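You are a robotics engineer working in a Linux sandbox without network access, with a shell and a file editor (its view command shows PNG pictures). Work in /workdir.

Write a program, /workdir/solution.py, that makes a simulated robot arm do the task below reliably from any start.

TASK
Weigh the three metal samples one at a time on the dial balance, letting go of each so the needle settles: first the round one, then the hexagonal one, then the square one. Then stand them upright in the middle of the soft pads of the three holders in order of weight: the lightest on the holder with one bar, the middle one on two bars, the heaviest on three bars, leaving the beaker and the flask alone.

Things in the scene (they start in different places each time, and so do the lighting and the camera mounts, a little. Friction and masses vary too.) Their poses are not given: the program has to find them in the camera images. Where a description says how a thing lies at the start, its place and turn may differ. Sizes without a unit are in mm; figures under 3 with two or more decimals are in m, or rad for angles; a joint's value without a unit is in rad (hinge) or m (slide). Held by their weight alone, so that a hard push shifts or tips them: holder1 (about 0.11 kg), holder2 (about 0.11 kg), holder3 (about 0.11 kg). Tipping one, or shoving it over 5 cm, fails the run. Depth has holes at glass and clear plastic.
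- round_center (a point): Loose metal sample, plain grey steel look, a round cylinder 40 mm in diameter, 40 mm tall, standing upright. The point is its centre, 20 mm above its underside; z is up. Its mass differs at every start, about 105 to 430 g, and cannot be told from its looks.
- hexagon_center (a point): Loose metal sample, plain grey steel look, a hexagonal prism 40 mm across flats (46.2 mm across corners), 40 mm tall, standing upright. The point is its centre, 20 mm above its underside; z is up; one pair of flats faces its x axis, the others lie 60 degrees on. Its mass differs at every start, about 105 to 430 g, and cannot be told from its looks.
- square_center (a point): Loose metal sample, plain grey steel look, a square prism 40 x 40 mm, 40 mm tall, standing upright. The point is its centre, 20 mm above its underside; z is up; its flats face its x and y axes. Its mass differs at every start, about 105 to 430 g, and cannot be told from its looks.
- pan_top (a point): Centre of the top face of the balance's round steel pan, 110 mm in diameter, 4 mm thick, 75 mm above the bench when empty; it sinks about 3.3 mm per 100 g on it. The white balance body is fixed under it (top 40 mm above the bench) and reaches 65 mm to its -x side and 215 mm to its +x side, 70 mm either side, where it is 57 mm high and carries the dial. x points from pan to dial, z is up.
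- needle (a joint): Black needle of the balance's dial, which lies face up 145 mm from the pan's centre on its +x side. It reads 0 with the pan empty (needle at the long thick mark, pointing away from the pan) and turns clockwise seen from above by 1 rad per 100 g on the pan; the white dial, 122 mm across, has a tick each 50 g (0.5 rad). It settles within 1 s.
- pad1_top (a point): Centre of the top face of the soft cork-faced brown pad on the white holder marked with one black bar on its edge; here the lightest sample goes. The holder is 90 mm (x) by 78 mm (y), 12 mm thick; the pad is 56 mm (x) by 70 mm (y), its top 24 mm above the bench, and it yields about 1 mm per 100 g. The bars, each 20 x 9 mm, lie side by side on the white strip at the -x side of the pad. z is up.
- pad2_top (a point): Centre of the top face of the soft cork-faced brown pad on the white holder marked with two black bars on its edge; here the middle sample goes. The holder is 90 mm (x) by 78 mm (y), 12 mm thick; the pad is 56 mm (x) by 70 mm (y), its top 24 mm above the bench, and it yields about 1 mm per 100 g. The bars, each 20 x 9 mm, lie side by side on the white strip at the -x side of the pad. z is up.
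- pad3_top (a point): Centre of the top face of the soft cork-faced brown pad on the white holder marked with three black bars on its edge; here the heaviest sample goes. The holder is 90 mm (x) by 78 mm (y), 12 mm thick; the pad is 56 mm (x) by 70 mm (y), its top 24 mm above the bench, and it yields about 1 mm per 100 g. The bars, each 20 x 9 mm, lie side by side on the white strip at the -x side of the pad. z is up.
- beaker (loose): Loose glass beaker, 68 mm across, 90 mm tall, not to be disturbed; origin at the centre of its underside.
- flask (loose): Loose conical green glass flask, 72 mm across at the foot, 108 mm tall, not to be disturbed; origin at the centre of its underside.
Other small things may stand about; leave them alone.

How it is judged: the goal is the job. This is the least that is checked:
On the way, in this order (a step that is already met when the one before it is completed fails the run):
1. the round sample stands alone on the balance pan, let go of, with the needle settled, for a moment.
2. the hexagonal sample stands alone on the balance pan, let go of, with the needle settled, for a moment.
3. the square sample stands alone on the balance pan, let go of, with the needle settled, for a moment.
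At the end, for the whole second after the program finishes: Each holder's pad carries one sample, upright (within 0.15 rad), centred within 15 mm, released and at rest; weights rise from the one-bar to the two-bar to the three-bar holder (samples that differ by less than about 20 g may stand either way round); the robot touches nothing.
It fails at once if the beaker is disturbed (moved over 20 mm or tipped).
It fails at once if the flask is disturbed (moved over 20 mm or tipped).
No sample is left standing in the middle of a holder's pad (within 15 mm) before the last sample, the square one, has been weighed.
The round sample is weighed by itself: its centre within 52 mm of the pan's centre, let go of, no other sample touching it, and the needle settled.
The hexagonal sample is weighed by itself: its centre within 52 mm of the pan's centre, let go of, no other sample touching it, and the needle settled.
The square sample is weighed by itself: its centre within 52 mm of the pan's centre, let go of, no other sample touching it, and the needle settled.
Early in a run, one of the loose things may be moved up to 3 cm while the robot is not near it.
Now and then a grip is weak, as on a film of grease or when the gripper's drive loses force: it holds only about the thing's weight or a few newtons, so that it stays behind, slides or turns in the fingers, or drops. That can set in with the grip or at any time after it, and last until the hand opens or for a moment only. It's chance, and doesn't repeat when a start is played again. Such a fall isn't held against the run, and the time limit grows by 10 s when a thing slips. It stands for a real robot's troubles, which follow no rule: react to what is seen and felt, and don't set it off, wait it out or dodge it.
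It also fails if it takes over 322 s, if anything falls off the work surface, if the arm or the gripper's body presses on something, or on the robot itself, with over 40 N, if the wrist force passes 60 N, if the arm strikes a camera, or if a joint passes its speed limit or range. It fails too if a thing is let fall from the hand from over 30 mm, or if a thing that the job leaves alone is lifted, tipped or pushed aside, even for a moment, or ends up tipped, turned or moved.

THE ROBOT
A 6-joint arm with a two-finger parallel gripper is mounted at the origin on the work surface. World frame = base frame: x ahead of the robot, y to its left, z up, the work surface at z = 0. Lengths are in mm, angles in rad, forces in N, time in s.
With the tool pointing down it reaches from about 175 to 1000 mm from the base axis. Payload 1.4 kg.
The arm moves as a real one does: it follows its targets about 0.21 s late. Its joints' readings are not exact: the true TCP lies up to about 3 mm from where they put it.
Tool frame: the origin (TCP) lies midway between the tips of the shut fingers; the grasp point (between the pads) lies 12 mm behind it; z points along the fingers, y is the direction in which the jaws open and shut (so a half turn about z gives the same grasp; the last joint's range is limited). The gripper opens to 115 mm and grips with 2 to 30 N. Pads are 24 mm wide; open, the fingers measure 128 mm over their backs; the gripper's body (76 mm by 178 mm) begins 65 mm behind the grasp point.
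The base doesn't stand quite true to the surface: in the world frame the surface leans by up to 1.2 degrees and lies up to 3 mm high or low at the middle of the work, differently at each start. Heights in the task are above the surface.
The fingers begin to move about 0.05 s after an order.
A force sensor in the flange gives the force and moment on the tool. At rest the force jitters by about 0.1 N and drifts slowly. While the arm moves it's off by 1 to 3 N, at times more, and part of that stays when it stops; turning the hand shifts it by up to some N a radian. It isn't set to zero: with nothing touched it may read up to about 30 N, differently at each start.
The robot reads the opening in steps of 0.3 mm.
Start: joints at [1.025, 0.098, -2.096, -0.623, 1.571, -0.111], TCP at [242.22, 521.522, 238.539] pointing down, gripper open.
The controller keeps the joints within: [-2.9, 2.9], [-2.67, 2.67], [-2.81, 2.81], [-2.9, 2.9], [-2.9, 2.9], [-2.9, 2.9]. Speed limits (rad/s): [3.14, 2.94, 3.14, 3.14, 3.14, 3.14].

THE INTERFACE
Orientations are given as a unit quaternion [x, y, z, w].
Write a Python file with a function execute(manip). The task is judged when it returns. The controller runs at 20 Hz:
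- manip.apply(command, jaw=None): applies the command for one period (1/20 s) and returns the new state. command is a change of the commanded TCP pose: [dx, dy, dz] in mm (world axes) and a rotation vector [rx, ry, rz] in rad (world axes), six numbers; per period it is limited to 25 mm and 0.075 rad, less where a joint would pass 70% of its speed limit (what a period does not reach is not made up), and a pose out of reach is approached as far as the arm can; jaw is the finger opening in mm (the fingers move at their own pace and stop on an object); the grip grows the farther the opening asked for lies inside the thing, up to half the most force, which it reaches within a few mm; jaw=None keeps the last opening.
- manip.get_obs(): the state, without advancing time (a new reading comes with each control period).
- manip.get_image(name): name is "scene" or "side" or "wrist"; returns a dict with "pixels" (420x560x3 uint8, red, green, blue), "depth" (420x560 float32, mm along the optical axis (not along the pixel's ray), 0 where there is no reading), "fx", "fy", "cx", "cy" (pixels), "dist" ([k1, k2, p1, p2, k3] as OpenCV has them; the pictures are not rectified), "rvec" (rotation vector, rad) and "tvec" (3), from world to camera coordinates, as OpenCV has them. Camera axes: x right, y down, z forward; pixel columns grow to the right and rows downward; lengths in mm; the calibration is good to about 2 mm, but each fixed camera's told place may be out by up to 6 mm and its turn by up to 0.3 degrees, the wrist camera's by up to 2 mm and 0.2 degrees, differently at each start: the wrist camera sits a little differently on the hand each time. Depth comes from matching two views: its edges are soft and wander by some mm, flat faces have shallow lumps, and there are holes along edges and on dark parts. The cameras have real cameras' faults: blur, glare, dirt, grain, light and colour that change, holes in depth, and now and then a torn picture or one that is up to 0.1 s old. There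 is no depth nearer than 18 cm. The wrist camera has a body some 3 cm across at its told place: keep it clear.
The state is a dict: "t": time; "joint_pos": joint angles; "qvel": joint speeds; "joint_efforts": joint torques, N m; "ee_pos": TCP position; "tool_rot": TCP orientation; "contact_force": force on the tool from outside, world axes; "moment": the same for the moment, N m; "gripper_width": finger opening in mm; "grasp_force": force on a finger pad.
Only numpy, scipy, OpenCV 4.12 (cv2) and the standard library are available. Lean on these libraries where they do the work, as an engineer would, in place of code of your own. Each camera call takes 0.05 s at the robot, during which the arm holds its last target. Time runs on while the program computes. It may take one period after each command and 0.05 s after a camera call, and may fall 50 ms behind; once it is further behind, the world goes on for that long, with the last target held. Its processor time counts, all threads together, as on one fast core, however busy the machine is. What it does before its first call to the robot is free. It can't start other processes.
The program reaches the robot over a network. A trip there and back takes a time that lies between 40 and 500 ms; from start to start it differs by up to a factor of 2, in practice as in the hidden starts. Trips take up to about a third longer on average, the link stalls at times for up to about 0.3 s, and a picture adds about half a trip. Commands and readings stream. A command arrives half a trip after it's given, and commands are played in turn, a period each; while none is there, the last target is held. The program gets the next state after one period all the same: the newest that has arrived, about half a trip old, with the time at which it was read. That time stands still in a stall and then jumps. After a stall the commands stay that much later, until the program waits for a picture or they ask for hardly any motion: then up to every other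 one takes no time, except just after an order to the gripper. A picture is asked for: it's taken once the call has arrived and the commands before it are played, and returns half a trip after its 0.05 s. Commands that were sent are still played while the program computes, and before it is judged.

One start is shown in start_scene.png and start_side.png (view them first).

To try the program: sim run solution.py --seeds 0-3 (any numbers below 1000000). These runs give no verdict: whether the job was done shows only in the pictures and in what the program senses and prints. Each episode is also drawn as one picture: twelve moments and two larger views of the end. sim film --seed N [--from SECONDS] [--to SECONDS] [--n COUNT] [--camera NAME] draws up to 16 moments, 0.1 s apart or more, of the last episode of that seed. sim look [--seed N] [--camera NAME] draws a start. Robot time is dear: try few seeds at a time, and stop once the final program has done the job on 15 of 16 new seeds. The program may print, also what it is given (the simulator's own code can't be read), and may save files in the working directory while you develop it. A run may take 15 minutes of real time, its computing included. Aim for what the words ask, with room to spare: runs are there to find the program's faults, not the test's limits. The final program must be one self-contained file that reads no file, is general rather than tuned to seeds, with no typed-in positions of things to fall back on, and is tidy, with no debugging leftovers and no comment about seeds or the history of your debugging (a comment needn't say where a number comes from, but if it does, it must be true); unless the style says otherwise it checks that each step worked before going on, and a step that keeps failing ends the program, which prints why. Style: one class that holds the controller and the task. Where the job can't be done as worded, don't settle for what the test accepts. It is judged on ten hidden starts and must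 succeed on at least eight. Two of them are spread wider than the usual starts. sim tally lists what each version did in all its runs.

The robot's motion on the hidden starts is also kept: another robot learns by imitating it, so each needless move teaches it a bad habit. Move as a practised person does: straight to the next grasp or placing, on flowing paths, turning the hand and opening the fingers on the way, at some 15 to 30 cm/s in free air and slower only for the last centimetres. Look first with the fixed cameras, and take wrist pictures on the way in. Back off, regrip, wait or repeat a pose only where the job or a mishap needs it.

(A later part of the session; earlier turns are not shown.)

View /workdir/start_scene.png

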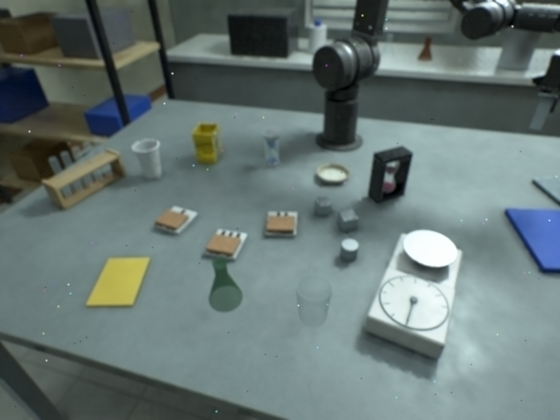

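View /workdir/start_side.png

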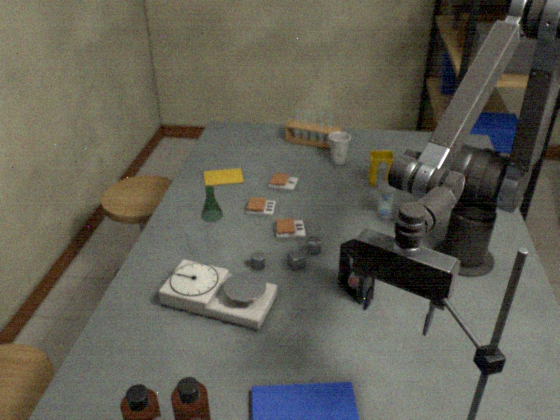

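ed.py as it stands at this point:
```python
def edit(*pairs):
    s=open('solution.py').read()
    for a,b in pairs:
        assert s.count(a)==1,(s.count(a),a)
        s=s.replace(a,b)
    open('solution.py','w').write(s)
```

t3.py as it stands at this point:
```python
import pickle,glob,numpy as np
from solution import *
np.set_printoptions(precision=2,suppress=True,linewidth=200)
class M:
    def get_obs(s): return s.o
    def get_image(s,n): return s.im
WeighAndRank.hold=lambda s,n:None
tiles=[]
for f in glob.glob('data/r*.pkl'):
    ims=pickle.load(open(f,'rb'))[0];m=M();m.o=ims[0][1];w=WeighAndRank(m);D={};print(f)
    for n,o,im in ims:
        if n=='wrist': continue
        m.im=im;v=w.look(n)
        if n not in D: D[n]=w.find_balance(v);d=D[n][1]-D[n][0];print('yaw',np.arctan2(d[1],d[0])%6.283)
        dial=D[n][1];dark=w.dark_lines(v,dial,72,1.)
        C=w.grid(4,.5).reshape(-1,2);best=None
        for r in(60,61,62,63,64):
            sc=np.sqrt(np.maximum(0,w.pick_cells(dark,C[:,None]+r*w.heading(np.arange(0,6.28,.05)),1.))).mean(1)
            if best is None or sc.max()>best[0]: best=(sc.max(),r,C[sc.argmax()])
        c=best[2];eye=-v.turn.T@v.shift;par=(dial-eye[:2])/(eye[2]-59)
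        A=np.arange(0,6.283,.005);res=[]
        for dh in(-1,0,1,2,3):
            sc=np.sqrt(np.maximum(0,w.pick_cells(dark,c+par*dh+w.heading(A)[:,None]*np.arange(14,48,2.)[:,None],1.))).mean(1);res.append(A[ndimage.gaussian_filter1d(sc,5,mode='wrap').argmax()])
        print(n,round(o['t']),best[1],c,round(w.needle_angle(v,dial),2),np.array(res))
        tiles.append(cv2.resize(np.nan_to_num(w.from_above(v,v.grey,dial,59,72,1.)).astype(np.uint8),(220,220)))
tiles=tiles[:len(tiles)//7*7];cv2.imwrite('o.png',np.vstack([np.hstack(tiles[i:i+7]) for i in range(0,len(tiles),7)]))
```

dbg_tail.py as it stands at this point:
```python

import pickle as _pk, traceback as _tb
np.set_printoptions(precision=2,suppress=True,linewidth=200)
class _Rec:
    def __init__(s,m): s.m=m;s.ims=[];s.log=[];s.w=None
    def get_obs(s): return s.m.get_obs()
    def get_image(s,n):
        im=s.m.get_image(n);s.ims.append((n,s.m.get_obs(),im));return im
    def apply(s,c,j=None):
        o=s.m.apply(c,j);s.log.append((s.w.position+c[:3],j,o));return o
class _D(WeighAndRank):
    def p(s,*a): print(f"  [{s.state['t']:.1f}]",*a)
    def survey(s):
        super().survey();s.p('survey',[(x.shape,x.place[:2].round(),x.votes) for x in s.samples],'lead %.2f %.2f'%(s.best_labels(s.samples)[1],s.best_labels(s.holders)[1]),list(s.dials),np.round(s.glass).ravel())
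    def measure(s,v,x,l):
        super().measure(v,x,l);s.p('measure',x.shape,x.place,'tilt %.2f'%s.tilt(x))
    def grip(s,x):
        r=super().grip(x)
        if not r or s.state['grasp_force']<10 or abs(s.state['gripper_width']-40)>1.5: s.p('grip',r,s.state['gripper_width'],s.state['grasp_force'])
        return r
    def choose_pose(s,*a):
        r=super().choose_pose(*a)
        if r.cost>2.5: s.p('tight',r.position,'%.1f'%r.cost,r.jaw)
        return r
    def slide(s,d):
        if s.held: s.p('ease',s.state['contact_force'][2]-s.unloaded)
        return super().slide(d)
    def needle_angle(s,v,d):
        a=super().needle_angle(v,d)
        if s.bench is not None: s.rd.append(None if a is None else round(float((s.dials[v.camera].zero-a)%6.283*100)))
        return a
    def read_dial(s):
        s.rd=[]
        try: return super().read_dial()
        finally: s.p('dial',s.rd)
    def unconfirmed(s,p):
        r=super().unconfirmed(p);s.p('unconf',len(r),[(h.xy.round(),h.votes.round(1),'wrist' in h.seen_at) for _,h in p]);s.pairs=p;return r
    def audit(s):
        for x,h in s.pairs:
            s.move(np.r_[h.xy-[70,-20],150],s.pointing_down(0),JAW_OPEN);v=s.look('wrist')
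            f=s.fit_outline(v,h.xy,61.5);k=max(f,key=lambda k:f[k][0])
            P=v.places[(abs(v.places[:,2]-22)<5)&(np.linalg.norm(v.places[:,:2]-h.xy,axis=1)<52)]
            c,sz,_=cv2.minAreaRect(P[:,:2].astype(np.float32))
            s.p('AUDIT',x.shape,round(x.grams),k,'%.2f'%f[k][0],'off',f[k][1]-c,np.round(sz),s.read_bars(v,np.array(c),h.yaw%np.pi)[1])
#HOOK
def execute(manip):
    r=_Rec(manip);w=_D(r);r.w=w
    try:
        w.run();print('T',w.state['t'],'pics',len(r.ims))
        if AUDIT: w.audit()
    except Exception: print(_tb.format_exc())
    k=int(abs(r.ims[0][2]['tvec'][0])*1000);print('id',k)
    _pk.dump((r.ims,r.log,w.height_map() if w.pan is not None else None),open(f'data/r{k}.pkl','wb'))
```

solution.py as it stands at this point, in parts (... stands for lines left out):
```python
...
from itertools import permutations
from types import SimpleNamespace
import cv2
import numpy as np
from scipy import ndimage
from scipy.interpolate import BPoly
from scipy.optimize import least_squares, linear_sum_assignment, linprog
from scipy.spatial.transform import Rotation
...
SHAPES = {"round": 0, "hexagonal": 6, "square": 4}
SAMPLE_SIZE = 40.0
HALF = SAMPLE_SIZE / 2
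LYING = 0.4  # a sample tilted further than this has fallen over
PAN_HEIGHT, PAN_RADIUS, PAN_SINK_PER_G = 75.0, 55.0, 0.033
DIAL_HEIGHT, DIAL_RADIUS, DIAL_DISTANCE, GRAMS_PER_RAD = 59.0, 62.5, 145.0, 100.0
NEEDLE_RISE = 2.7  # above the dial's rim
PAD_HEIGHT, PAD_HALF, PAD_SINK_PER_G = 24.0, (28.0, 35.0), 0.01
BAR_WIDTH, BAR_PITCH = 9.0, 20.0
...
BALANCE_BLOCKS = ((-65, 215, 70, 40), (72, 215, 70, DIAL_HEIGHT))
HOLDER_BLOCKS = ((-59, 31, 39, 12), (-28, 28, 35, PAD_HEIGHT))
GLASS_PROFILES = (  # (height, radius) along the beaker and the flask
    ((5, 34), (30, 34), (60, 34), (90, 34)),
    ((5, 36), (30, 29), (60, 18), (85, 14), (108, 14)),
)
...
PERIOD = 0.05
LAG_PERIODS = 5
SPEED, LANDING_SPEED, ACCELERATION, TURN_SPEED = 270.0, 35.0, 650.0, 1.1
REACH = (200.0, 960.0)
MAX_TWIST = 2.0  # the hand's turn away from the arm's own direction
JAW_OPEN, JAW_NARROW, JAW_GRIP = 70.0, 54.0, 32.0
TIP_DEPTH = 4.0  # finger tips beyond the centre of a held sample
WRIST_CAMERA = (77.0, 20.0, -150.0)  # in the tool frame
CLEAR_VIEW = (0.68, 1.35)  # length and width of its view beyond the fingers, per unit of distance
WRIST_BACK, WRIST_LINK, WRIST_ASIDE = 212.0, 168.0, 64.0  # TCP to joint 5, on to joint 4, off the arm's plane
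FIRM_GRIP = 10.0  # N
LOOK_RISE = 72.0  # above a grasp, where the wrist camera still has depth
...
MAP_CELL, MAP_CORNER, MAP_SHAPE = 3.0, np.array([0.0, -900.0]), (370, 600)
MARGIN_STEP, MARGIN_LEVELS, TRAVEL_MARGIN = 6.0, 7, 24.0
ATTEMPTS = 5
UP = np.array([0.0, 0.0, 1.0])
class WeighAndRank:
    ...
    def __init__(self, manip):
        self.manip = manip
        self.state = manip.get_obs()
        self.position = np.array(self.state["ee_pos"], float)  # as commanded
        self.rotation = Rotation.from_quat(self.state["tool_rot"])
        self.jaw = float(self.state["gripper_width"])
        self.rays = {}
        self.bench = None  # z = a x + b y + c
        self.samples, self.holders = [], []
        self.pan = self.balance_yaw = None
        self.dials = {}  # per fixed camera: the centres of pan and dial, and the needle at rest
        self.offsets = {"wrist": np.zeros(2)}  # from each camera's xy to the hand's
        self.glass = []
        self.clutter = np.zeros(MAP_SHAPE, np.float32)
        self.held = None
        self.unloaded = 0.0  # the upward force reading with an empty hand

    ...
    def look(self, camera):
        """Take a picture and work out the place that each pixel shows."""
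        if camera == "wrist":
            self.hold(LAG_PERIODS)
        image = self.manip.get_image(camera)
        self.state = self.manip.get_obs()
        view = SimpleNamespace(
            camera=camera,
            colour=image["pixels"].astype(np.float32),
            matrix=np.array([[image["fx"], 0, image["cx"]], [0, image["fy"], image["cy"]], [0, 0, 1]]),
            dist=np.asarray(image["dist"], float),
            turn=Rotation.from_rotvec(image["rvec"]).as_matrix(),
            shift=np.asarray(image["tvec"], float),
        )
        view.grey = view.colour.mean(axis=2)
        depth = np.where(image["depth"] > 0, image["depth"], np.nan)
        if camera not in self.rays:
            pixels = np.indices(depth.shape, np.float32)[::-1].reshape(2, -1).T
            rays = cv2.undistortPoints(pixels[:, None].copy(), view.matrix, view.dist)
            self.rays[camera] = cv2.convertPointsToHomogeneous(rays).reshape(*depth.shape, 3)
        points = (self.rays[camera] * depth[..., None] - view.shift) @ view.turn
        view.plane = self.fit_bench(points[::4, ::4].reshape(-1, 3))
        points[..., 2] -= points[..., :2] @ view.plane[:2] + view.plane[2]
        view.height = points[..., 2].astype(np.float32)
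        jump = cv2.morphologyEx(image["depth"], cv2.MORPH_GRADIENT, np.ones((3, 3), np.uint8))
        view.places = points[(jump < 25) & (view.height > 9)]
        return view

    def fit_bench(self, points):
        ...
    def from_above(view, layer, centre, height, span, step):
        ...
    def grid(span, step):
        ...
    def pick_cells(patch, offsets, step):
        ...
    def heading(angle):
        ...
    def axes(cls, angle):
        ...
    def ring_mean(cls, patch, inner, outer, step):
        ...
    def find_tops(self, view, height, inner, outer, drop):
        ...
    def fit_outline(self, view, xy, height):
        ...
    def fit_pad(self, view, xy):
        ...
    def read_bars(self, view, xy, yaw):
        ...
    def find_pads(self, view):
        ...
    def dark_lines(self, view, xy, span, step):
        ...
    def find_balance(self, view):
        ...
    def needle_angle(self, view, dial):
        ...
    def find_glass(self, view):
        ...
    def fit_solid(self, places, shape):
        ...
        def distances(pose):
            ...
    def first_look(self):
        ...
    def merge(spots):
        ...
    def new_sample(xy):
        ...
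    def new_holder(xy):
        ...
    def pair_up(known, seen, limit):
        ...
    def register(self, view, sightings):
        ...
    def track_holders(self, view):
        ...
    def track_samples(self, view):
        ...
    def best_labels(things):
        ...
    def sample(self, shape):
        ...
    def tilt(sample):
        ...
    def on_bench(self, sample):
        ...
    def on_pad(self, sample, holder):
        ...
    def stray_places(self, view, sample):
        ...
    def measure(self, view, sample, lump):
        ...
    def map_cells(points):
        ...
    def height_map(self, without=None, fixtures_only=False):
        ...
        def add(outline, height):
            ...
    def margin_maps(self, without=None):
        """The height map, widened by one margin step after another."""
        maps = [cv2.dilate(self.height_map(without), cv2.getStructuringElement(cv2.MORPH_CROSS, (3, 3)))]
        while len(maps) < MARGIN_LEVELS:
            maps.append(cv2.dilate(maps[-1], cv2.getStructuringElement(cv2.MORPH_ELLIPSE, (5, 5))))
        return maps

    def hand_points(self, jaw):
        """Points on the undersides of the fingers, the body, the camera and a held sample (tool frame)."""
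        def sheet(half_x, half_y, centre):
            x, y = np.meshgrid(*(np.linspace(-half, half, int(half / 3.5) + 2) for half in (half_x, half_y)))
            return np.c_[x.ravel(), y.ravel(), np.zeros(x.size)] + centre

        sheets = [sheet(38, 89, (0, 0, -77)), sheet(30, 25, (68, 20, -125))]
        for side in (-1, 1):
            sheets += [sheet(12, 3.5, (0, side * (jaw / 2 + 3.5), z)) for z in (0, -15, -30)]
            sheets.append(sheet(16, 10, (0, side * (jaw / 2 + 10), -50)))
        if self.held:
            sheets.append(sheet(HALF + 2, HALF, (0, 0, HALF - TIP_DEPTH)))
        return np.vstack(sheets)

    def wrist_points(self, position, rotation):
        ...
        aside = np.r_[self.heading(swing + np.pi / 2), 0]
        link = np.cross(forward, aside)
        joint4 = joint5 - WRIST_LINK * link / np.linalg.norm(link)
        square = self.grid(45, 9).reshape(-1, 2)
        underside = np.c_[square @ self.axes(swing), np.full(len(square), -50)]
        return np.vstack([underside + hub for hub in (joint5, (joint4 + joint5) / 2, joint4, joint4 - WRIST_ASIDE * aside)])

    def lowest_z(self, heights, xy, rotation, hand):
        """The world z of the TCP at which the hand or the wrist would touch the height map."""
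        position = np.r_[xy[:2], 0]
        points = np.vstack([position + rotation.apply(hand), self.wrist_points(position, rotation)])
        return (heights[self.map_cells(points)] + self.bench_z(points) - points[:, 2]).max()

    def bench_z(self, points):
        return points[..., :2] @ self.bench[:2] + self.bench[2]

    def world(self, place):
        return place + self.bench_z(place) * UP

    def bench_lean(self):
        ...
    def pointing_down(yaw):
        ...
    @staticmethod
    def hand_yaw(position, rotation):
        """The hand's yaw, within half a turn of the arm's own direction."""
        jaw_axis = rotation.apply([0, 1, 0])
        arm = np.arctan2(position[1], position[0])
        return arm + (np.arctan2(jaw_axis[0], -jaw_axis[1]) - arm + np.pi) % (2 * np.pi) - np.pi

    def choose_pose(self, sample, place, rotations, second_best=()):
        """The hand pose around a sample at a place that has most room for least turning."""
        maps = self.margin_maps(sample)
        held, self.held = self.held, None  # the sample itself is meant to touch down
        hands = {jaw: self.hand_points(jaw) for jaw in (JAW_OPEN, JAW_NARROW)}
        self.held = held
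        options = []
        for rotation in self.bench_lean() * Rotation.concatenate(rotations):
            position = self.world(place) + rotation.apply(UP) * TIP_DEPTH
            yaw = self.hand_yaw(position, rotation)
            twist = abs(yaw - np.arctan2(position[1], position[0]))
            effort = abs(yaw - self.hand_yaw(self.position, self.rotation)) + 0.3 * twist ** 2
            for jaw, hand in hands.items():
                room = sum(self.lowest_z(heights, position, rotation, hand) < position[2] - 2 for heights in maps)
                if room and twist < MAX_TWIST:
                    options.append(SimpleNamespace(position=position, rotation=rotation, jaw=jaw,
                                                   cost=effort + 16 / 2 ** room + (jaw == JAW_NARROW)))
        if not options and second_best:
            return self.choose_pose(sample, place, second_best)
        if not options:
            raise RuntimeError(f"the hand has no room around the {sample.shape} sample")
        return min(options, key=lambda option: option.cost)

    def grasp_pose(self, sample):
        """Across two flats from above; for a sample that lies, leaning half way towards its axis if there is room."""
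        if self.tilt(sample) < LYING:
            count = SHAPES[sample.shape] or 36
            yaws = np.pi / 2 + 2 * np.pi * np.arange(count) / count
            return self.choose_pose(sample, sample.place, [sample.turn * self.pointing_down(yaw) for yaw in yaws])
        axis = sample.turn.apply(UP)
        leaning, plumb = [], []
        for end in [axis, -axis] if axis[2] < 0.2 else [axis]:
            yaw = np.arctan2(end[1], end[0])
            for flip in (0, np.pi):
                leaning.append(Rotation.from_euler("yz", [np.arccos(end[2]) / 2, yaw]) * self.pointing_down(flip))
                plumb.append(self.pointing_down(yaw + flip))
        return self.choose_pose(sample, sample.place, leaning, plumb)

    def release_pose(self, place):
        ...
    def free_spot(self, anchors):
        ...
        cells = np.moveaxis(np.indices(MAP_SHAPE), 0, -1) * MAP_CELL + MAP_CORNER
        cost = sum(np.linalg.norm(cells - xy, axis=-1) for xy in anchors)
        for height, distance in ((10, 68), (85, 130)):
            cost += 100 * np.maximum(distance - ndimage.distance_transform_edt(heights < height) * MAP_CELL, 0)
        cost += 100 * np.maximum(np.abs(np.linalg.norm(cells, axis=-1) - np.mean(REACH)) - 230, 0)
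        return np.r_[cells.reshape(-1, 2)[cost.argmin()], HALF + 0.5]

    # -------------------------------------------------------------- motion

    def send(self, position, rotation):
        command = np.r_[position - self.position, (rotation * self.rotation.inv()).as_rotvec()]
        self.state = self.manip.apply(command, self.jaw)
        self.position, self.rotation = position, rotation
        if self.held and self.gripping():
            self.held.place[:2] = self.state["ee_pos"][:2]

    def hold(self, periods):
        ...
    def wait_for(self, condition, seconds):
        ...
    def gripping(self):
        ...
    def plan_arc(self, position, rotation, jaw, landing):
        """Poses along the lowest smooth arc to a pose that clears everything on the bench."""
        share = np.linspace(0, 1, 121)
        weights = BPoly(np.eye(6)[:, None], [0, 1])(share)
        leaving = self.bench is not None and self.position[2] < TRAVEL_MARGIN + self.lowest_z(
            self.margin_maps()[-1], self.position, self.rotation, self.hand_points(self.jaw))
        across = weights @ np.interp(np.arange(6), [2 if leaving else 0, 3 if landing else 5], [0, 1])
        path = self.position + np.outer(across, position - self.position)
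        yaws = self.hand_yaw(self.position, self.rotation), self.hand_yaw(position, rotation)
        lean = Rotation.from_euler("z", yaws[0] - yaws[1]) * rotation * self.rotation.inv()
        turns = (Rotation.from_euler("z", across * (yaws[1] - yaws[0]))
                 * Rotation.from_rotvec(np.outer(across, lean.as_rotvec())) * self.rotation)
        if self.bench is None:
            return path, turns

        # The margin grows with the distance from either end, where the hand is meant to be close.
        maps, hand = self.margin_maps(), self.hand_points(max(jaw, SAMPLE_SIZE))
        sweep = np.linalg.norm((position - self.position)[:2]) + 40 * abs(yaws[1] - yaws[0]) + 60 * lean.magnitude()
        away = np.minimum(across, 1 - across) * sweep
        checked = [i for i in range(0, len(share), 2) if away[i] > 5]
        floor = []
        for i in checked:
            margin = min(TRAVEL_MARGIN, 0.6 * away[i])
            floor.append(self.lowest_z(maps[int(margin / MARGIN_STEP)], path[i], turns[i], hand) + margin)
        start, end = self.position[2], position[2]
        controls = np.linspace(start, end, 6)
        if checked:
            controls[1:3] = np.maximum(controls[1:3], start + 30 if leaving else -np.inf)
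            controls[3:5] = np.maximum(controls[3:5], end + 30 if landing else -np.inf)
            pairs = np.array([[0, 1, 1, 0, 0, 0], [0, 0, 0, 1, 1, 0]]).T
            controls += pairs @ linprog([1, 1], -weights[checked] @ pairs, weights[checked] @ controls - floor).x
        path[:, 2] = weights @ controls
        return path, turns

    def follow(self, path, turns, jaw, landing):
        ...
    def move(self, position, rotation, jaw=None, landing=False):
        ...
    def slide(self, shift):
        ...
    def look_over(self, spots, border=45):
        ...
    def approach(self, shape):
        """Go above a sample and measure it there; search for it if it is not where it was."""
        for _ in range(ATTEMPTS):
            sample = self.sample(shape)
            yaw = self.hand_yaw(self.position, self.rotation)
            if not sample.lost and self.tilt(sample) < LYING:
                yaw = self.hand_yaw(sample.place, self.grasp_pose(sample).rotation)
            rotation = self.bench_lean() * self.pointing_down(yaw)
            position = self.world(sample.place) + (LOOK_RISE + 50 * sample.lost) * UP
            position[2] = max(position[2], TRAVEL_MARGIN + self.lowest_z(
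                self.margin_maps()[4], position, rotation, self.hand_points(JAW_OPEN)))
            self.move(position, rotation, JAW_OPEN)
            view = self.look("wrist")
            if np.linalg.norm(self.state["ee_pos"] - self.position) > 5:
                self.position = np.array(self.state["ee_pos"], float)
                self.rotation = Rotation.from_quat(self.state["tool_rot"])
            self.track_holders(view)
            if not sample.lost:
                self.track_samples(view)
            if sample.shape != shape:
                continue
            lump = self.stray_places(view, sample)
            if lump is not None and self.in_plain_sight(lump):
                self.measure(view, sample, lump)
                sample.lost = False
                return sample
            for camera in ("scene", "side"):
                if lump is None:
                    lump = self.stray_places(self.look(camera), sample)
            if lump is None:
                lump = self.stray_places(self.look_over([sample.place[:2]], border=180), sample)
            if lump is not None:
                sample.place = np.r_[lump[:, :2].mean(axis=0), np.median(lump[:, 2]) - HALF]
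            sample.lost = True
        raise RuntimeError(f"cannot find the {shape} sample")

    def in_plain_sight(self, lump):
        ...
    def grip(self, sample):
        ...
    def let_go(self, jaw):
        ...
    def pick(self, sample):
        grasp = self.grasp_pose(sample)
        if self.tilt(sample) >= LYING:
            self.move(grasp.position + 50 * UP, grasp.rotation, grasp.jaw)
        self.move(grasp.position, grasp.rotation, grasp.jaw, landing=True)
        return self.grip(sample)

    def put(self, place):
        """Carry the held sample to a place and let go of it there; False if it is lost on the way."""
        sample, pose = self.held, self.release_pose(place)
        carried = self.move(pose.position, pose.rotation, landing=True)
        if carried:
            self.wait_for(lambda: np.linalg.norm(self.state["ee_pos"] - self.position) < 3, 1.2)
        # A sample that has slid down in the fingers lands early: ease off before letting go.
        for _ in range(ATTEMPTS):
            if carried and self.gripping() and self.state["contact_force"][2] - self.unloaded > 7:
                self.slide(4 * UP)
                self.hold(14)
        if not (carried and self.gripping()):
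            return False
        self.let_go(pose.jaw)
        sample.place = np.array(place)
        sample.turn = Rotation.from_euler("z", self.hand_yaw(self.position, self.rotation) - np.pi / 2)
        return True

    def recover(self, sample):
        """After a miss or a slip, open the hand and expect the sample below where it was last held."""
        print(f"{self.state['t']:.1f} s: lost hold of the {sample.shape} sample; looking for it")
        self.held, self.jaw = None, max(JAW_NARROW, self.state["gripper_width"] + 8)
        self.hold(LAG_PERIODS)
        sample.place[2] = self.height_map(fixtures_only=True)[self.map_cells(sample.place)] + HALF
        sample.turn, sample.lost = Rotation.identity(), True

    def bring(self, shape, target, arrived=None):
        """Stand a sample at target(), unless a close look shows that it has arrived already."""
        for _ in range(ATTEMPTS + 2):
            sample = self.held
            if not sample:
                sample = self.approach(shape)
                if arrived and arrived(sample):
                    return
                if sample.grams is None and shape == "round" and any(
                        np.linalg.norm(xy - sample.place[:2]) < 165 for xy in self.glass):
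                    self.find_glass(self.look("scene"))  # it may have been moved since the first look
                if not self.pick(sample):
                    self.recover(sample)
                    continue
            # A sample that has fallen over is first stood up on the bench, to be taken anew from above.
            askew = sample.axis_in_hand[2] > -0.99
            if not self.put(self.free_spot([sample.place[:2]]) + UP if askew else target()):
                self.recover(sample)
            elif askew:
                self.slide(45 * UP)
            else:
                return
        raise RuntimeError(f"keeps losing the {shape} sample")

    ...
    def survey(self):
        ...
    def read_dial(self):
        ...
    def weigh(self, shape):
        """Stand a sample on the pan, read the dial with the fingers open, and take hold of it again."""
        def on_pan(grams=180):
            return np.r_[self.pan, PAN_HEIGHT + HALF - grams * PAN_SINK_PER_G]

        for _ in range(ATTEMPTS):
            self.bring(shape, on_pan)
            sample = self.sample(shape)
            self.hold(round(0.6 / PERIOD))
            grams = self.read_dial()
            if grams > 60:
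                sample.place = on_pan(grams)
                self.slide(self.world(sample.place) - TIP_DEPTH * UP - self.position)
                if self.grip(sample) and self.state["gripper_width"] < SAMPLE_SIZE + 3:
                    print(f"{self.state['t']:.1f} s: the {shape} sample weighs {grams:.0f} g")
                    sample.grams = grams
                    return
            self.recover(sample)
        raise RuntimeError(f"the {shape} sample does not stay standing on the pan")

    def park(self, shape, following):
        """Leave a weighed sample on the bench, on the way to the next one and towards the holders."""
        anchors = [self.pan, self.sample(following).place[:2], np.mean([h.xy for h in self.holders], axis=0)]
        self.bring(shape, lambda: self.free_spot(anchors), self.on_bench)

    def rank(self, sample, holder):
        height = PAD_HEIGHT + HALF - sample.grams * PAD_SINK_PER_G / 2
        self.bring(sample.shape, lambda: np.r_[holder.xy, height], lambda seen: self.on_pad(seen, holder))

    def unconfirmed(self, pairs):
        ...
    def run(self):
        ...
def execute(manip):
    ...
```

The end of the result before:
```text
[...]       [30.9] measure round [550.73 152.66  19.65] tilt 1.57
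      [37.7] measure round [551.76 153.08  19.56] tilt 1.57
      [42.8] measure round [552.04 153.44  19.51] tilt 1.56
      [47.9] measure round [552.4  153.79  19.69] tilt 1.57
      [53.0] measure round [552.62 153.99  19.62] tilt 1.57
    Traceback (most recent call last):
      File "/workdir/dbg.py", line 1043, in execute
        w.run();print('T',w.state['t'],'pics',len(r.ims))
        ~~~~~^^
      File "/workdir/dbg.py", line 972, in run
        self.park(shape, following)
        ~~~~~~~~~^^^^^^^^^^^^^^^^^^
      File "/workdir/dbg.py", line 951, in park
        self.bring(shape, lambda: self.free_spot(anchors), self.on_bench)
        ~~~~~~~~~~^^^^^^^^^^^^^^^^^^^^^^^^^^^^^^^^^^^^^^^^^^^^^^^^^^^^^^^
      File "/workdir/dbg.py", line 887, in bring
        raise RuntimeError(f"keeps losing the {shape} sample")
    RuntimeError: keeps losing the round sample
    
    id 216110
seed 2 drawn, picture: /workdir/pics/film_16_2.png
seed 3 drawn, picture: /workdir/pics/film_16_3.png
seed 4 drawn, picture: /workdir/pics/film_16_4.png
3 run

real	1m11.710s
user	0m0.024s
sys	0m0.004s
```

```bash
cd /workdir; sim film --seed 4 --from 37.5 --to 42.5 --n 12 --camera scene; python3 - <<'E'
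import pickle,numpy as np
from scipy.spatial.transform import Rotation as R
np.set_printoptions(precision=2,suppress=True,linewidth=200)
for p,j,o in pickle.load(open('data/r216110.pkl','rb'))[1][::7]:
    if 24<o['t']<43: print(round(o['t'],1),p,o['ee_pos'],R.from_quat(o['tool_rot']).apply([0,0,1]),o['gripper_width'])
E
```

View /workdir/pics/part_2_4.png

```text
picture: /workdir/pics/part_2_4.png
24.1 [554.22 152.92 140.72] [589.98 126.52 142.64] [-0.01 -0.01 -1.  ] 70.056
25.3 [553.8  152.82 133.04] [554.7  153.56 141.6 ] [-0.01 -0.01 -1.  ] 70.056
25.6 [552.5  152.52 109.37] [554.86 153.63 141.72] [-0.01 -0.01 -1.  ] 70.056
26.0 [551.14 152.2   84.56] [554.4  153.63 129.53] [-0.01 -0.01 -1.  ] 70.056
26.3 [550.23 151.99  67.94] [552.89 153.38 105.66] [-0.01 -0.01 -1.  ] 70.056
26.7 [550.18 151.98  53.96] [551.55 152.95  81.78] [-0.01 -0.01 -1.  ] 70.056
27.0 [550.18 151.98  19.79] [550.72 152.77  68.91] [-0.01 -0.01 -1.  ] 70.056
27.4 [550.18 151.98  16.96] [550.09 152.63  43.05] [-0.01 -0.01 -1.  ] 70.056
27.8 [550.18 151.98  16.96] [550.18 152.62  18.96] [-0.01 -0.01 -1.  ] 70.056
28.1 [550.18 151.98  16.96] [551.13 152.73  18.82] [-0.01 -0.01 -1.  ] 39.815999999999995
28.4 [548.94 152.97  18.83] [551.38 152.75  18.78] [-0.01 -0.01 -1.  ] 39.815999999999995
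28.8 [548.94 152.97  18.83] [550.96 153.04  18.78] [-0.01 -0.01 -1.  ] 41.58
29.1 [548.94 152.97  38.83] [549.46 153.6   19.52] [-0.01 -0.01 -1.  ] 69.804
29.5 [548.94 152.97  63.52] [549.09 153.59  20.09] [-0.01 -0.01 -1.  ] 70.056
29.8 [548.98 152.99  88.75] [550.21 153.79  49.35] [-0.01 -0.01 -1.  ] 70.056
30.2 [549.   153.    94.83] [548.85 153.55  65.28] [-0.01 -0.01 -1.  ] 70.056
31.5 [550.41 152.69  71.25] [549.23 153.71  95.35] [-0.01 -0.01 -1.  ] 70.056
31.8 [550.67 152.63  53.96] [550.2  153.88  94.8 ] [-0.01 -0.01 -1.  ] 70.056
32.2 [550.67 152.63  19.8 ] [549.7  153.48  67.88] [-0.02 -0.01 -1.  ] 70.056
32.5 [550.67 152.63  16.96] [551.25 153.38  41.75] [-0.01 -0.01 -1.  ] 70.056
32.9 [550.67 152.63  16.96] [550.9  153.22  19.13] [-0.01 -0.01 -1.  ] 70.056
33.2 [550.67 152.63  16.96] [551.69 153.32  18.84] [-0.01 -0.01 -1.  ] 39.815999999999995
33.6 [550.73 152.65  36.22] [551.9  153.38  18.79] [-0.01 -0.01 -1.  ] 39.815999999999995
33.9 [551.77 152.92  42.57] [551.91 153.36  18.81] [-0.01 -0.01 -1.  ] 39.815999999999995
34.3 [551.94 152.97  19.58] [552.14 153.44  42.09] [-0.01 -0.01 -1.  ] 39.815999999999995
34.6 [551.94 152.97  18.79] [552.82 153.61  39.28] [-0.01 -0.01 -1.  ] 39.815999999999995
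35.0 [551.94 152.97  18.79] [551.66 153.43  19.89] [-0.01 -0.01 -1.  ] 39.815999999999995
35.3 [551.94 152.97  18.79] [552.68 153.6   20.3 ] [-0.01 -0.01 -1.  ] 39.815999999999995
35.7 [551.94 152.97  26.11] [553.3  153.71  20.48] [-0.01 -0.01 -1.  ] 68.79599999999999
36.0 [551.94 152.97  60.12] [552.94 153.64  19.99] [-0.01 -0.01 -1.  ] 70.056
36.4 [551.95 152.97  76.79] [551.48 153.42  33.46] [-0.02 -0.01 -1.  ] 70.056
36.7 [552.   153.    94.79] [552.99 153.64  63.21] [-0.01 -0.01 -1.  ] 70.056
38.1 [551.86 153.02  81.81] [552.26 153.65  95.3 ] [-0.01 -0.01 -1.  ] 70.056
38.5 [551.71 153.05  63.6 ] [552.42 153.68  95.64] [-0.01 -0.01 -1.  ] 70.056
38.8 [551.71 153.05  25.39] [552.39 153.68  75.46] [-0.01 -0.01 -1.  ] 70.056
39.2 [551.71 153.05  16.86] [552.96 153.88  55.72] [-0.01 -0.01 -1.  ] 70.056
39.5 [551.71 153.05  16.86] [551.35 153.62  20.83] [-0.02 -0.01 -1.  ] 70.056
39.9 [551.71 153.05  16.86] [552.55 153.82  18.8 ] [-0.01 -0.01 -1.  ] 41.076
40.2 [551.94 152.97  18.79] [552.95 153.87  18.73] [-0.01 -0.01 -1.  ] 39.815999999999995
40.6 [551.94 152.97  18.79] [552.97 153.86  18.74] [-0.01 -0.01 -1.  ] 39.815999999999995
40.9 [551.94 152.97  22.05] [552.3  153.77  18.83] [-0.01 -0.01 -1.  ] 67.28399999999999
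41.2 [551.94 152.97  57.37] [552.56 153.82  19.7 ] [-0.01 -0.01 -1.  ] 70.056
41.6 [551.95 152.97  71.1 ] [551.41 153.64  27.83] [-0.02 -0.01 -1.  ] 70.056
42.0 [552.   153.    94.79] [553.24 153.95  62.09] [-0.01 -0.01 -1.  ] 70.056
```

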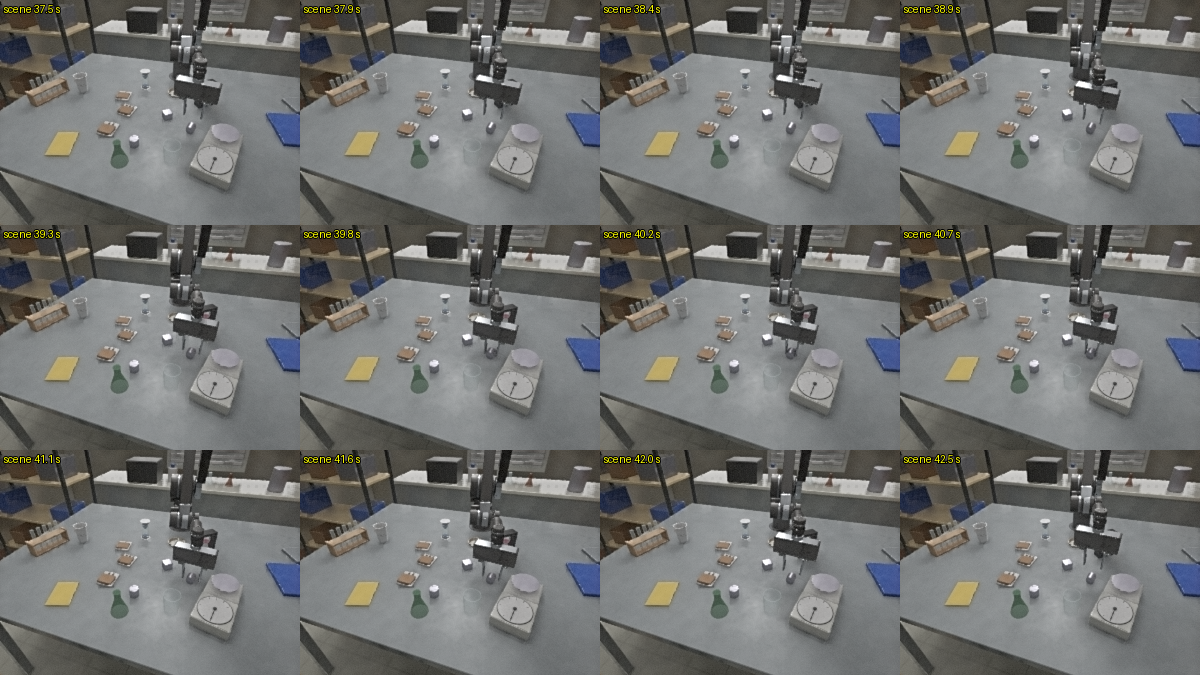

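```bash
cd /workdir; python3 - <<'E'
import pickle,numpy as np,glob
for f in glob.glob('data/r*.pkl'):
    print([round(float(abs(o['qvel']).max()),3) for n,o,im in pickle.load(open(f,'rb'))[0] if n=='wrist'])
from ed import edit
s=open('solution.py').read()
edit((s[s.index("    def lowest_z"):s.index("    def bench_z")],'''    def lowest_z(self, heights, xy, rotation, hand):
        """The world z of the TCP at which the hand or the wrist would touch a height map (or each of a stack)."""
        position = np.r_[xy[:2], 0]
        points = np.vstack([position + rotation.apply(hand), self.wrist_points(position, rotation)])
        rows, columns = self.map_cells(points)
        return (heights[..., rows, columns] + self.bench_z(points) - points[:, 2]).max(axis=-1)

'''),
("        return maps\n","        return np.array(maps)\n"),
(s[s.index("    def choose_pose"):s.index("    # -------------------------------------------------------------- motion")],'''    def poses_with_room(self, maps, place, rotations):
        """Hand poses around a sample at a place, those with most room for least turning first."""
        hands = {jaw: self.hand_points(jaw) for jaw in (JAW_OPEN, JAW_NARROW)}
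        poses = []
        for rotation in self.bench_lean() * Rotation.concatenate(rotations):
            position = self.world(place) + rotation.apply(UP) * TIP_DEPTH
            yaw = self.hand_yaw(position, rotation)
            twist = abs(yaw - np.arctan2(position[1], position[0]))
            if twist > MAX_TWIST:
                continue
            effort = abs(yaw - self.hand_yaw(self.position, self.rotation)) + 0.3 * twist ** 2
            for jaw, hand in hands.items():
                room = np.sum(self.lowest_z(maps, position, rotation, hand) < position[2] - 2)
                if room:
                    poses.append(SimpleNamespace(place=place, position=position, rotation=rotation, yaw=yaw, jaw=jaw,
                                                 room=room, cost=effort + 16 / 2 ** room + (jaw == JAW_NARROW)))
        return sorted(poses, key=lambda pose: pose.cost)

    def across_axis(self, axis, share):
        """Hand rotations that grip a fallen sample across its axis, leaning a share of the way towards it."""
        return [Rotation.from_euler("yz", [share * np.arccos(end[2]), np.arctan2(end[1], end[0])])
                * self.pointing_down(flip) for end in (axis, -axis) if end[2] > -0.2 for flip in (0, np.pi)]

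    def grasp_pose(self, sample):
        """Across two flats from above; for a fallen sample leaning, if possible. None if there is no room."""
        if self.tilt(sample) < LYING:
            count = SHAPES[sample.shape] or 36
            choices = [[sample.turn * self.pointing_down(np.pi / 2 + 2 * np.pi * k / count) for k in range(count)]]
        else:
            choices = [self.across_axis(sample.turn.apply(UP), share) for share in (0.5, 0)]
        maps = self.margin_maps(sample)
        return next((pose for turns in choices for pose in self.poses_with_room(maps, sample.place, turns)), None)

    def release_pose(self, places):
        """The hand pose that stands the held sample at the first of the places that has room.

        A sample held crosswise can only be laid down, turned so that a leaning grasp can stand it up.
        """
        crosswise = self.held.axis_in_hand[2] > -0.6
        axis = self.rotation.apply(-UP if crosswise else self.held.axis_in_hand)
        level = Rotation.align_vectors(UP, axis)[0] * self.rotation
        turns = [turn * level for turn in Rotation.from_euler("z", np.arange(0, 2 * np.pi, np.pi / 12))]
        maps = self.margin_maps()
        for place in places:
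            for pose in self.poses_with_room(maps, place, turns):
                if not crosswise:
                    return pose
                leaning = self.across_axis(np.r_[self.heading(pose.yaw), 0], 0.5)
                if any(grasp.room > 2 for grasp in self.poses_with_room(maps, place, leaning)):
                    return pose
        raise RuntimeError(f"the hand has no room to set down the {self.held.shape} sample")

    def free_spots(self, anchors, elbow_room=0):
        """Places for a sample on clear bench, by their total distance to the anchors."""
        heights = self.height_map()
        cells = np.moveaxis(np.indices(MAP_SHAPE), 0, -1) * MAP_CELL + MAP_CORNER
        cost = sum(np.linalg.norm(cells - xy, axis=-1) for xy in anchors)
        for height, distance in ((10, 68), (35, 68 + elbow_room), (85, 130 + elbow_room)):
            cost += 100 * np.maximum(distance - ndimage.distance_transform_edt(heights < height) * MAP_CELL, 0)
        cost += 100 * np.maximum(np.abs(np.linalg.norm(cells, axis=-1) - np.mean(REACH)) - 230, 0)
        for _ in range(20):
            xy = cells.reshape(-1, 2)[cost.argmin()]
            yield np.r_[xy, HALF + 0.5]
            cost[np.linalg.norm(cells - xy, axis=-1) < 35] = np.inf

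'''),
("    def hand_points(self, jaw):","    def hand_points(self, jaw, loaded=False):"),
("        if self.held:\n            sheets","        if loaded:\n            sheets"),
("self.hand_points(self.jaw))","self.hand_points(self.jaw, bool(self.held)))"),
("self.hand_points(max(jaw, SAMPLE_SIZE))","self.hand_points(max(jaw, SAMPLE_SIZE), bool(self.held))"),
("""            yaw = self.hand_yaw(self.position, self.rotation)
            if not sample.lost and self.tilt(sample) < LYING:
                yaw = self.hand_yaw(sample.place, self.grasp_pose(sample).rotation)
""","""            grasp = None if sample.lost else self.grasp_pose(sample)
            yaw = grasp.yaw if grasp else self.hand_yaw(self.position, self.rotation)
"""),
("""            if np.linalg.norm(self.state["ee_pos"] - self.position) > 5:
                self.position = np.array(self.state["ee_pos"], float)
                self.rotation = Rotation.from_quat(self.state["tool_rot"])
""",""),
("""        self.state = self.manip.get_obs()
        view =""","""        self.state = self.manip.get_obs()
        if camera == "wrist" and np.abs(self.state["qvel"]).max() < 0.03:
            self.sync_pose()
        view ="""),
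("""        self.position = np.array(self.state["ee_pos"], float)  # as commanded
        self.rotation = Rotation.from_quat(self.state["tool_rot"])
""","""        self.position = self.rotation = None  # the TCP pose as commanded
        self.sync_pose()
"""),
("    def send(self","""    def sync_pose(self):
        \"\"\"Take the resting arm's reading as the commanded pose.\"\"\"
        self.position = np.array(self.state["ee_pos"], float)
        self.rotation = Rotation.from_quat(self.state["tool_rot"])

    def send(self"""),
("""        grasp = self.grasp_pose(sample)
        if self.tilt""","""        grasp = self.grasp_pose(sample)
        if not grasp:
            raise RuntimeError(f"the hand has no room around the {sample.shape} sample")
        if self.tilt"""),
("""    def put(self, place):
        \"\"\"Carry the held sample to a place and let go of it there; False if it is lost on the way.\"\"\"
        sample, pose = self.held, self.release_pose(place)""","""    def put(self, places):
        \"\"\"Carry the held sample to one of the places and let go of it; False if it is lost on the way.\"\"\"
        sample, pose = self.held, self.release_pose(places)"""),
("""        sample.place = np.array(place)
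        sample.turn = Rotation.from_euler("z", self.hand_yaw(self.position, self.rotation) - np.pi / 2)
""","""        sample.place, sample.turn = np.array(pose.place), Rotation.from_euler("z", pose.yaw - np.pi / 2)
"""),
("self.free_spot([sample.place[:2]]) + UP if askew else target()","self.free_spots([sample.place[:2]], 35) if askew else targets()"),
("""shape, target, arrived=None):
        \"\"\"Stand a sample at target(),""","""shape, targets, arrived=None):
        \"\"\"Stand a sample at one of targets(),"""),
("self.bring(shape, on_pan)","self.bring(shape, lambda: [on_pan()])"),
("lambda: self.free_spot(anchors)","lambda: self.free_spots(anchors)"),
("lambda: np.r_[holder.xy, height]","lambda: [np.r_[holder.xy, height]]"),
)
d=open('dbg_tail.py').read()
d=d.replace("choose_pose","grasp_pose").replace("if r.cost>2.5: s.p('tight',r.position,'%.1f'%r.cost,r.jaw)","if r and r.room<4: s.p('tight',r.position,r.room,r.jaw,'yaw %.2f'%r.yaw)").replace("s.dials[v.camera].zero","s.balance_yaw")
open('dbg_tail.py','w').write(d)
E
(cat solution.py dbg_tail.py drop_tail.py; echo "DROPS={('round',False):22,('hexagonal',False):19,('square',False):30}") > dbg.py; time sim run dbg.py --seeds 2-4
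```

```text
[0.005, 0.011, 0.008, 0.011, 0.005, 0.005, 0.004, 0.005, 0.008, 0.009]
[0.005, 0.01, 0.006, 0.011, 0.005, 0.005, 0.006, 0.01, 0.008, 0.011, 0.009]
[0.004, 0.01, 0.009, 0.004, 0.004, 0.004, 0.006, 0.004, 0.006]
[0.007, 0.011, 0.005, 0.004, 0.005, 0.004, 0.001, 0.004, 0.005, 0.003]
[0.007, 0.006, 0.01, 0.007, 0.007, 0.003, 0.011, 0.003, 0.006, 0.002, 0.002, 0.002]
seed 2: ran (114.33 s, 2.71 s of it while the program computed)
  peaks (forces smoothed over 0.04 s; joint_speed as a share of its limit): {'wrist_N': 7.22, 'joint_speed': 0.55}
  printed:
      [5.5] survey [('square', array([536.,  94.]), array([0.38, 0.35, 0.68])), ('hexagonal', array([695.,  10.]), array([0.51, 0.66, 0.39])), ('round', array([515., -55.]), array([0.57, 0.35, 0.27]))] lead 0.38 5.51 ['scene', 'side'] [ 713.   96.  818. -139.]
      [8.1] measure round [516.98 -54.99  19.64] tilt 0.00
      [16.0] dial [269, 268]
    17.3 s: the round sample weighs 269 g
      [18.6] FORCED DROP at [585.36  33.59  83.1 ]
    19.5 s: lost hold of the round sample; looking for it
      [21.9] measure round [581.49 108.12  19.62] tilt 0.00
      [21.9] tight [695.37  10.15  20.31] 1 70.0 yaw 1.24
      [24.2] measure hexagonal [696.65  13.43  19.67] tilt 0.00
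      [24.2] tight [696.67  13.46  20.01] 1 70.0 yaw 1.28
    27.6 s: lost hold of the hexagonal sample; looking for it
      [29.8] measure hexagonal [695.69  13.5   19.73] tilt 0.00
      [29.8] tight [695.71  13.53  20.06] 1 70.0 yaw 1.28
      [38.1] dial [293, 292]
    39.4 s: the hexagonal sample weighs 293 g
      [40.6] FORCED DROP at [538.3   71.78  95.38]
    41.4 s: lost hold of the hexagonal sample; looking for it
      [45.9] measure hexagonal [460.5  128.98  19.79] tilt 1.56
      [49.3] grip True 45.108000000000004 13.299703024649716
      [54.1] measure hexagonal [436.6    4.33  19.71] tilt 1.57
      [57.2] grip True 45.108000000000004 15.021229940666672
      [63.8] measure hexagonal [438.52  -1.73  19.85] tilt 0.00
      [66.2] measure square [534.96  89.72  19.75] tilt 0.00
      [66.2] tight [534.97  89.75  20.07] 3 70.0 yaw 0.04
      [73.9] dial [380, 381]
    75.3 s: the square sample weighs 381 g
      [77.0] FORCED DROP at [519.97 -92.21  86.66]
    77.9 s: lost hold of the square sample; looking for it
      [82.4] measure square [ 560.49 -120.95   19.8 ] tilt 0.00
      [90.1] measure hexagonal [438.1   -2.77  19.84] tilt 0.00
      [98.4] measure round [580.66 108.52  19.65] tilt 0.00
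      [106.2] unconf 0 [(array([ 657., -176.]), array([13.3,  1.8,  1.9]), True), (array([ 381., -215.]), array([1.2, 7.1, 0.2]), True), (array([ 504., -230.]), array([1.5, 1.5, 8.9]), True)]
    done; on one, two and three bars: round, hexagonal, square
    T 106.15 pics 24
      [108.0] AUDIT round 269 round 0.49 off [-2.33 -0.61] [71. 56.] [2.84 0.25 0.52]
      [110.6] AUDIT hexagonal 293 hexagonal 0.54 off [0.25 1.07] [71. 58.] [0.38 2.78 0.26]
      [112.7] AUDIT square 381 square 0.54 off [-2.1  -0.42] [70. 56.] [0.45 0.17 2.79]
    id 266500
seed 3: ran (126.01 s, 2.74 s of it while the program computed)
  peaks (forces smoothed over 0.04 s; joint_speed as a share of its limit): {'wrist_N': 7.84, 'joint_speed': 0.52}
  printed:
      [5.7] survey [('square', array([508.,  45.]), array([0.33, 0.35, 0.66])), ('hexagonal', array([449.,  -8.]), array([0.5 , 0.59, 0.35])), ('round', array([704., -59.]), array([0.47, 0.37, 0.26]))] lead 0.19 5.35 ['scene', 'side'] [ 716.   56.  786. -134.]
      [8.7] measure round [686.35 -56.11  19.96] tilt 0.00
      [18.0] dial [342, 342]
    19.3 s: the round sample weighs 342 g
      [20.6] FORCED DROP at [480.08 129.04  31.07]
    21.7 s: lost hold of the round sample; looking for it
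      [25.8] measure round [408.72 119.65  19.71] tilt 1.57
      [37.1] measure round [ 405.79 -122.65   19.94] tilt 0.00
      [39.6] measure hexagonal [448.66  -8.26  19.97] tilt 0.00
      [47.7] dial [336, 334]
    49.0 s: the hexagonal sample weighs 335 g
      [50.2] FORCED DROP at [540.05 135.25  45.01]
    51.4 s: lost hold of the hexagonal sample; looking for it
      [53.6] measure hexagonal [598.18  97.59  20.04] tilt 1.57
      [56.9] grip True 45.36 15.00094334303867
      [63.5] measure hexagonal [592.64 450.25  20.08] tilt 1.56
      [66.5] grip True 45.36 14.97843314812485
      [73.5] measure hexagonal [593.78 451.64  20.08] tilt 0.00
      [76.7] measure square [508.53  45.86  20.07] tilt 0.00
      [84.6] dial [176, 173]
    85.9 s: the square sample weighs 175 g
      [87.6] FORCED DROP at [547.76 -79.16  62.36]
    88.8 s: lost hold of the square sample; looking for it
      [91.1] measure square [595.31  -5.31  20.02] tilt 0.00
      [98.5] measure round [ 405.3  -122.74   19.93] tilt 0.00
      [108.0] measure hexagonal [593.55 450.8   20.11] tilt 0.00
      [117.6] unconf 0 [(array([550., -99.]), array([16. ,  1.7,  2.2]), True), (array([ 614., -231.]), array([ 1. , 10.3,  0.1]), True), (array([ 448., -297.]), array([0.9, 1.9, 4.1]), False)]
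    done; on one, two and three bars: square, hexagonal, round
    T 117.5667 pics 24
      [119.9] AUDIT square 175 square 0.67 off [1.49 0.65] [72. 58.] [2.85 0.61 0.51]
      [122.0] AUDIT hexagonal 335 hexagonal 0.58 off [-0.65  0.23] [57. 70.] [0.02 1.9  0.06]
      [124.3] AUDIT round 342 round 0.50 off [-0.91  0.35] [72. 57.] [0.42 0.18 2.79]
    id 257201
seed 4: ran (102.82 s, 2.43 s of it while the program computed)
  peaks (forces smoothed over 0.04 s; joint_speed as a share of its limit): {'wrist_N': 10.92, 'joint_speed': 0.4}
  printed:
      [5.0] survey [('square', array([489.,  24.]), array([0.33, 0.36, 0.61])), ('hexagonal', array([710., -64.]), array([0.49, 0.62, 0.36])), ('round', array([605., 142.]), array([0.64, 0.41, 0.31]))] lead 0.35 5.12 ['scene', 'side'] [738. 106. 813. -84.]
      [9.3] measure round [598.42 160.6   19.98] tilt 0.00
      [9.9] tight [598.36 160.57  16.55] 3 70.0 yaw 0.52
      [16.8] dial [322, 321]
    18.1 s: the round sample weighs 322 g
      [19.4] FORCED DROP at [613.19  56.94  79.74]
    20.1 s: lost hold of the round sample; looking for it
      [23.9] measure round [608.91 130.71  19.95] tilt 0.00
      [26.1] measure hexagonal [712.86 -62.44  19.97] tilt 0.00
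      [33.7] dial [257, 257]
    34.9 s: the hexagonal sample weighs 257 g
      [36.0] FORCED DROP at [562.07  84.04 104.76]
    36.8 s: lost hold of the hexagonal sample; looking for it
      [40.9] measure hexagonal [493.9  157.18  20.02] tilt 1.57
      [40.9] tight [491.25 158.26  19.29] 3 70.0 yaw -0.40
      [44.0] grip True 45.36 15.002952709619422
      [51.0] measure hexagonal [433.49 329.09  20.1 ] tilt 0.00
      [53.7] measure square [488.92  23.88  20.09] tilt 0.00
      [60.8] dial [176, 171]
    61.9 s: the square sample weighs 174 g
      [63.6] FORCED DROP at [462.79 -61.86  95.09]
    64.4 s: lost hold of the square sample; looking for it
      [68.2] measure square [513.96  11.98  20.08] tilt 0.00
      [76.9] measure round [609.06 129.19  19.93] tilt 0.00
      [85.6] measure hexagonal [434.54 329.6   20.1 ] tilt 0.00
      [93.8] unconf 0 [(array([ 384., -270.]), array([4. , 1.4, 0.4]), False), (array([ 672., -218.]), array([1.1, 7.3, 0.1]), True), (array([ 508., -193.]), array([1.6, 1.1, 6.9]), True)]
    done; on one, two and three bars: square, hexagonal, round
    T 93.8167 pics 25
      [96.7] AUDIT square 174 square 0.65 off [ 1.23 -1.45] [57. 72.] [2.76 0.9  0.53]
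      [99.2] AUDIT hexagonal 257 hexagonal 0.60 off [-2.44 -0.09] [56. 72.] [0.15 2.71 0.02]
      [101.2] AUDIT round 322 round 0.51 off [-3.05  1.1 ] [72. 58.] [0.39 0.03 2.68]
    id 216110
seed 2 drawn, picture: /workdir/pics/film_19_2.png
seed 3 drawn, picture: /workdir/pics/film_19_3.png
seed 4 drawn, picture: /workdir/pics/film_19_4.png
3 run

real	1m23.708s
user	0m0.031s
sys	0m0.000s
```

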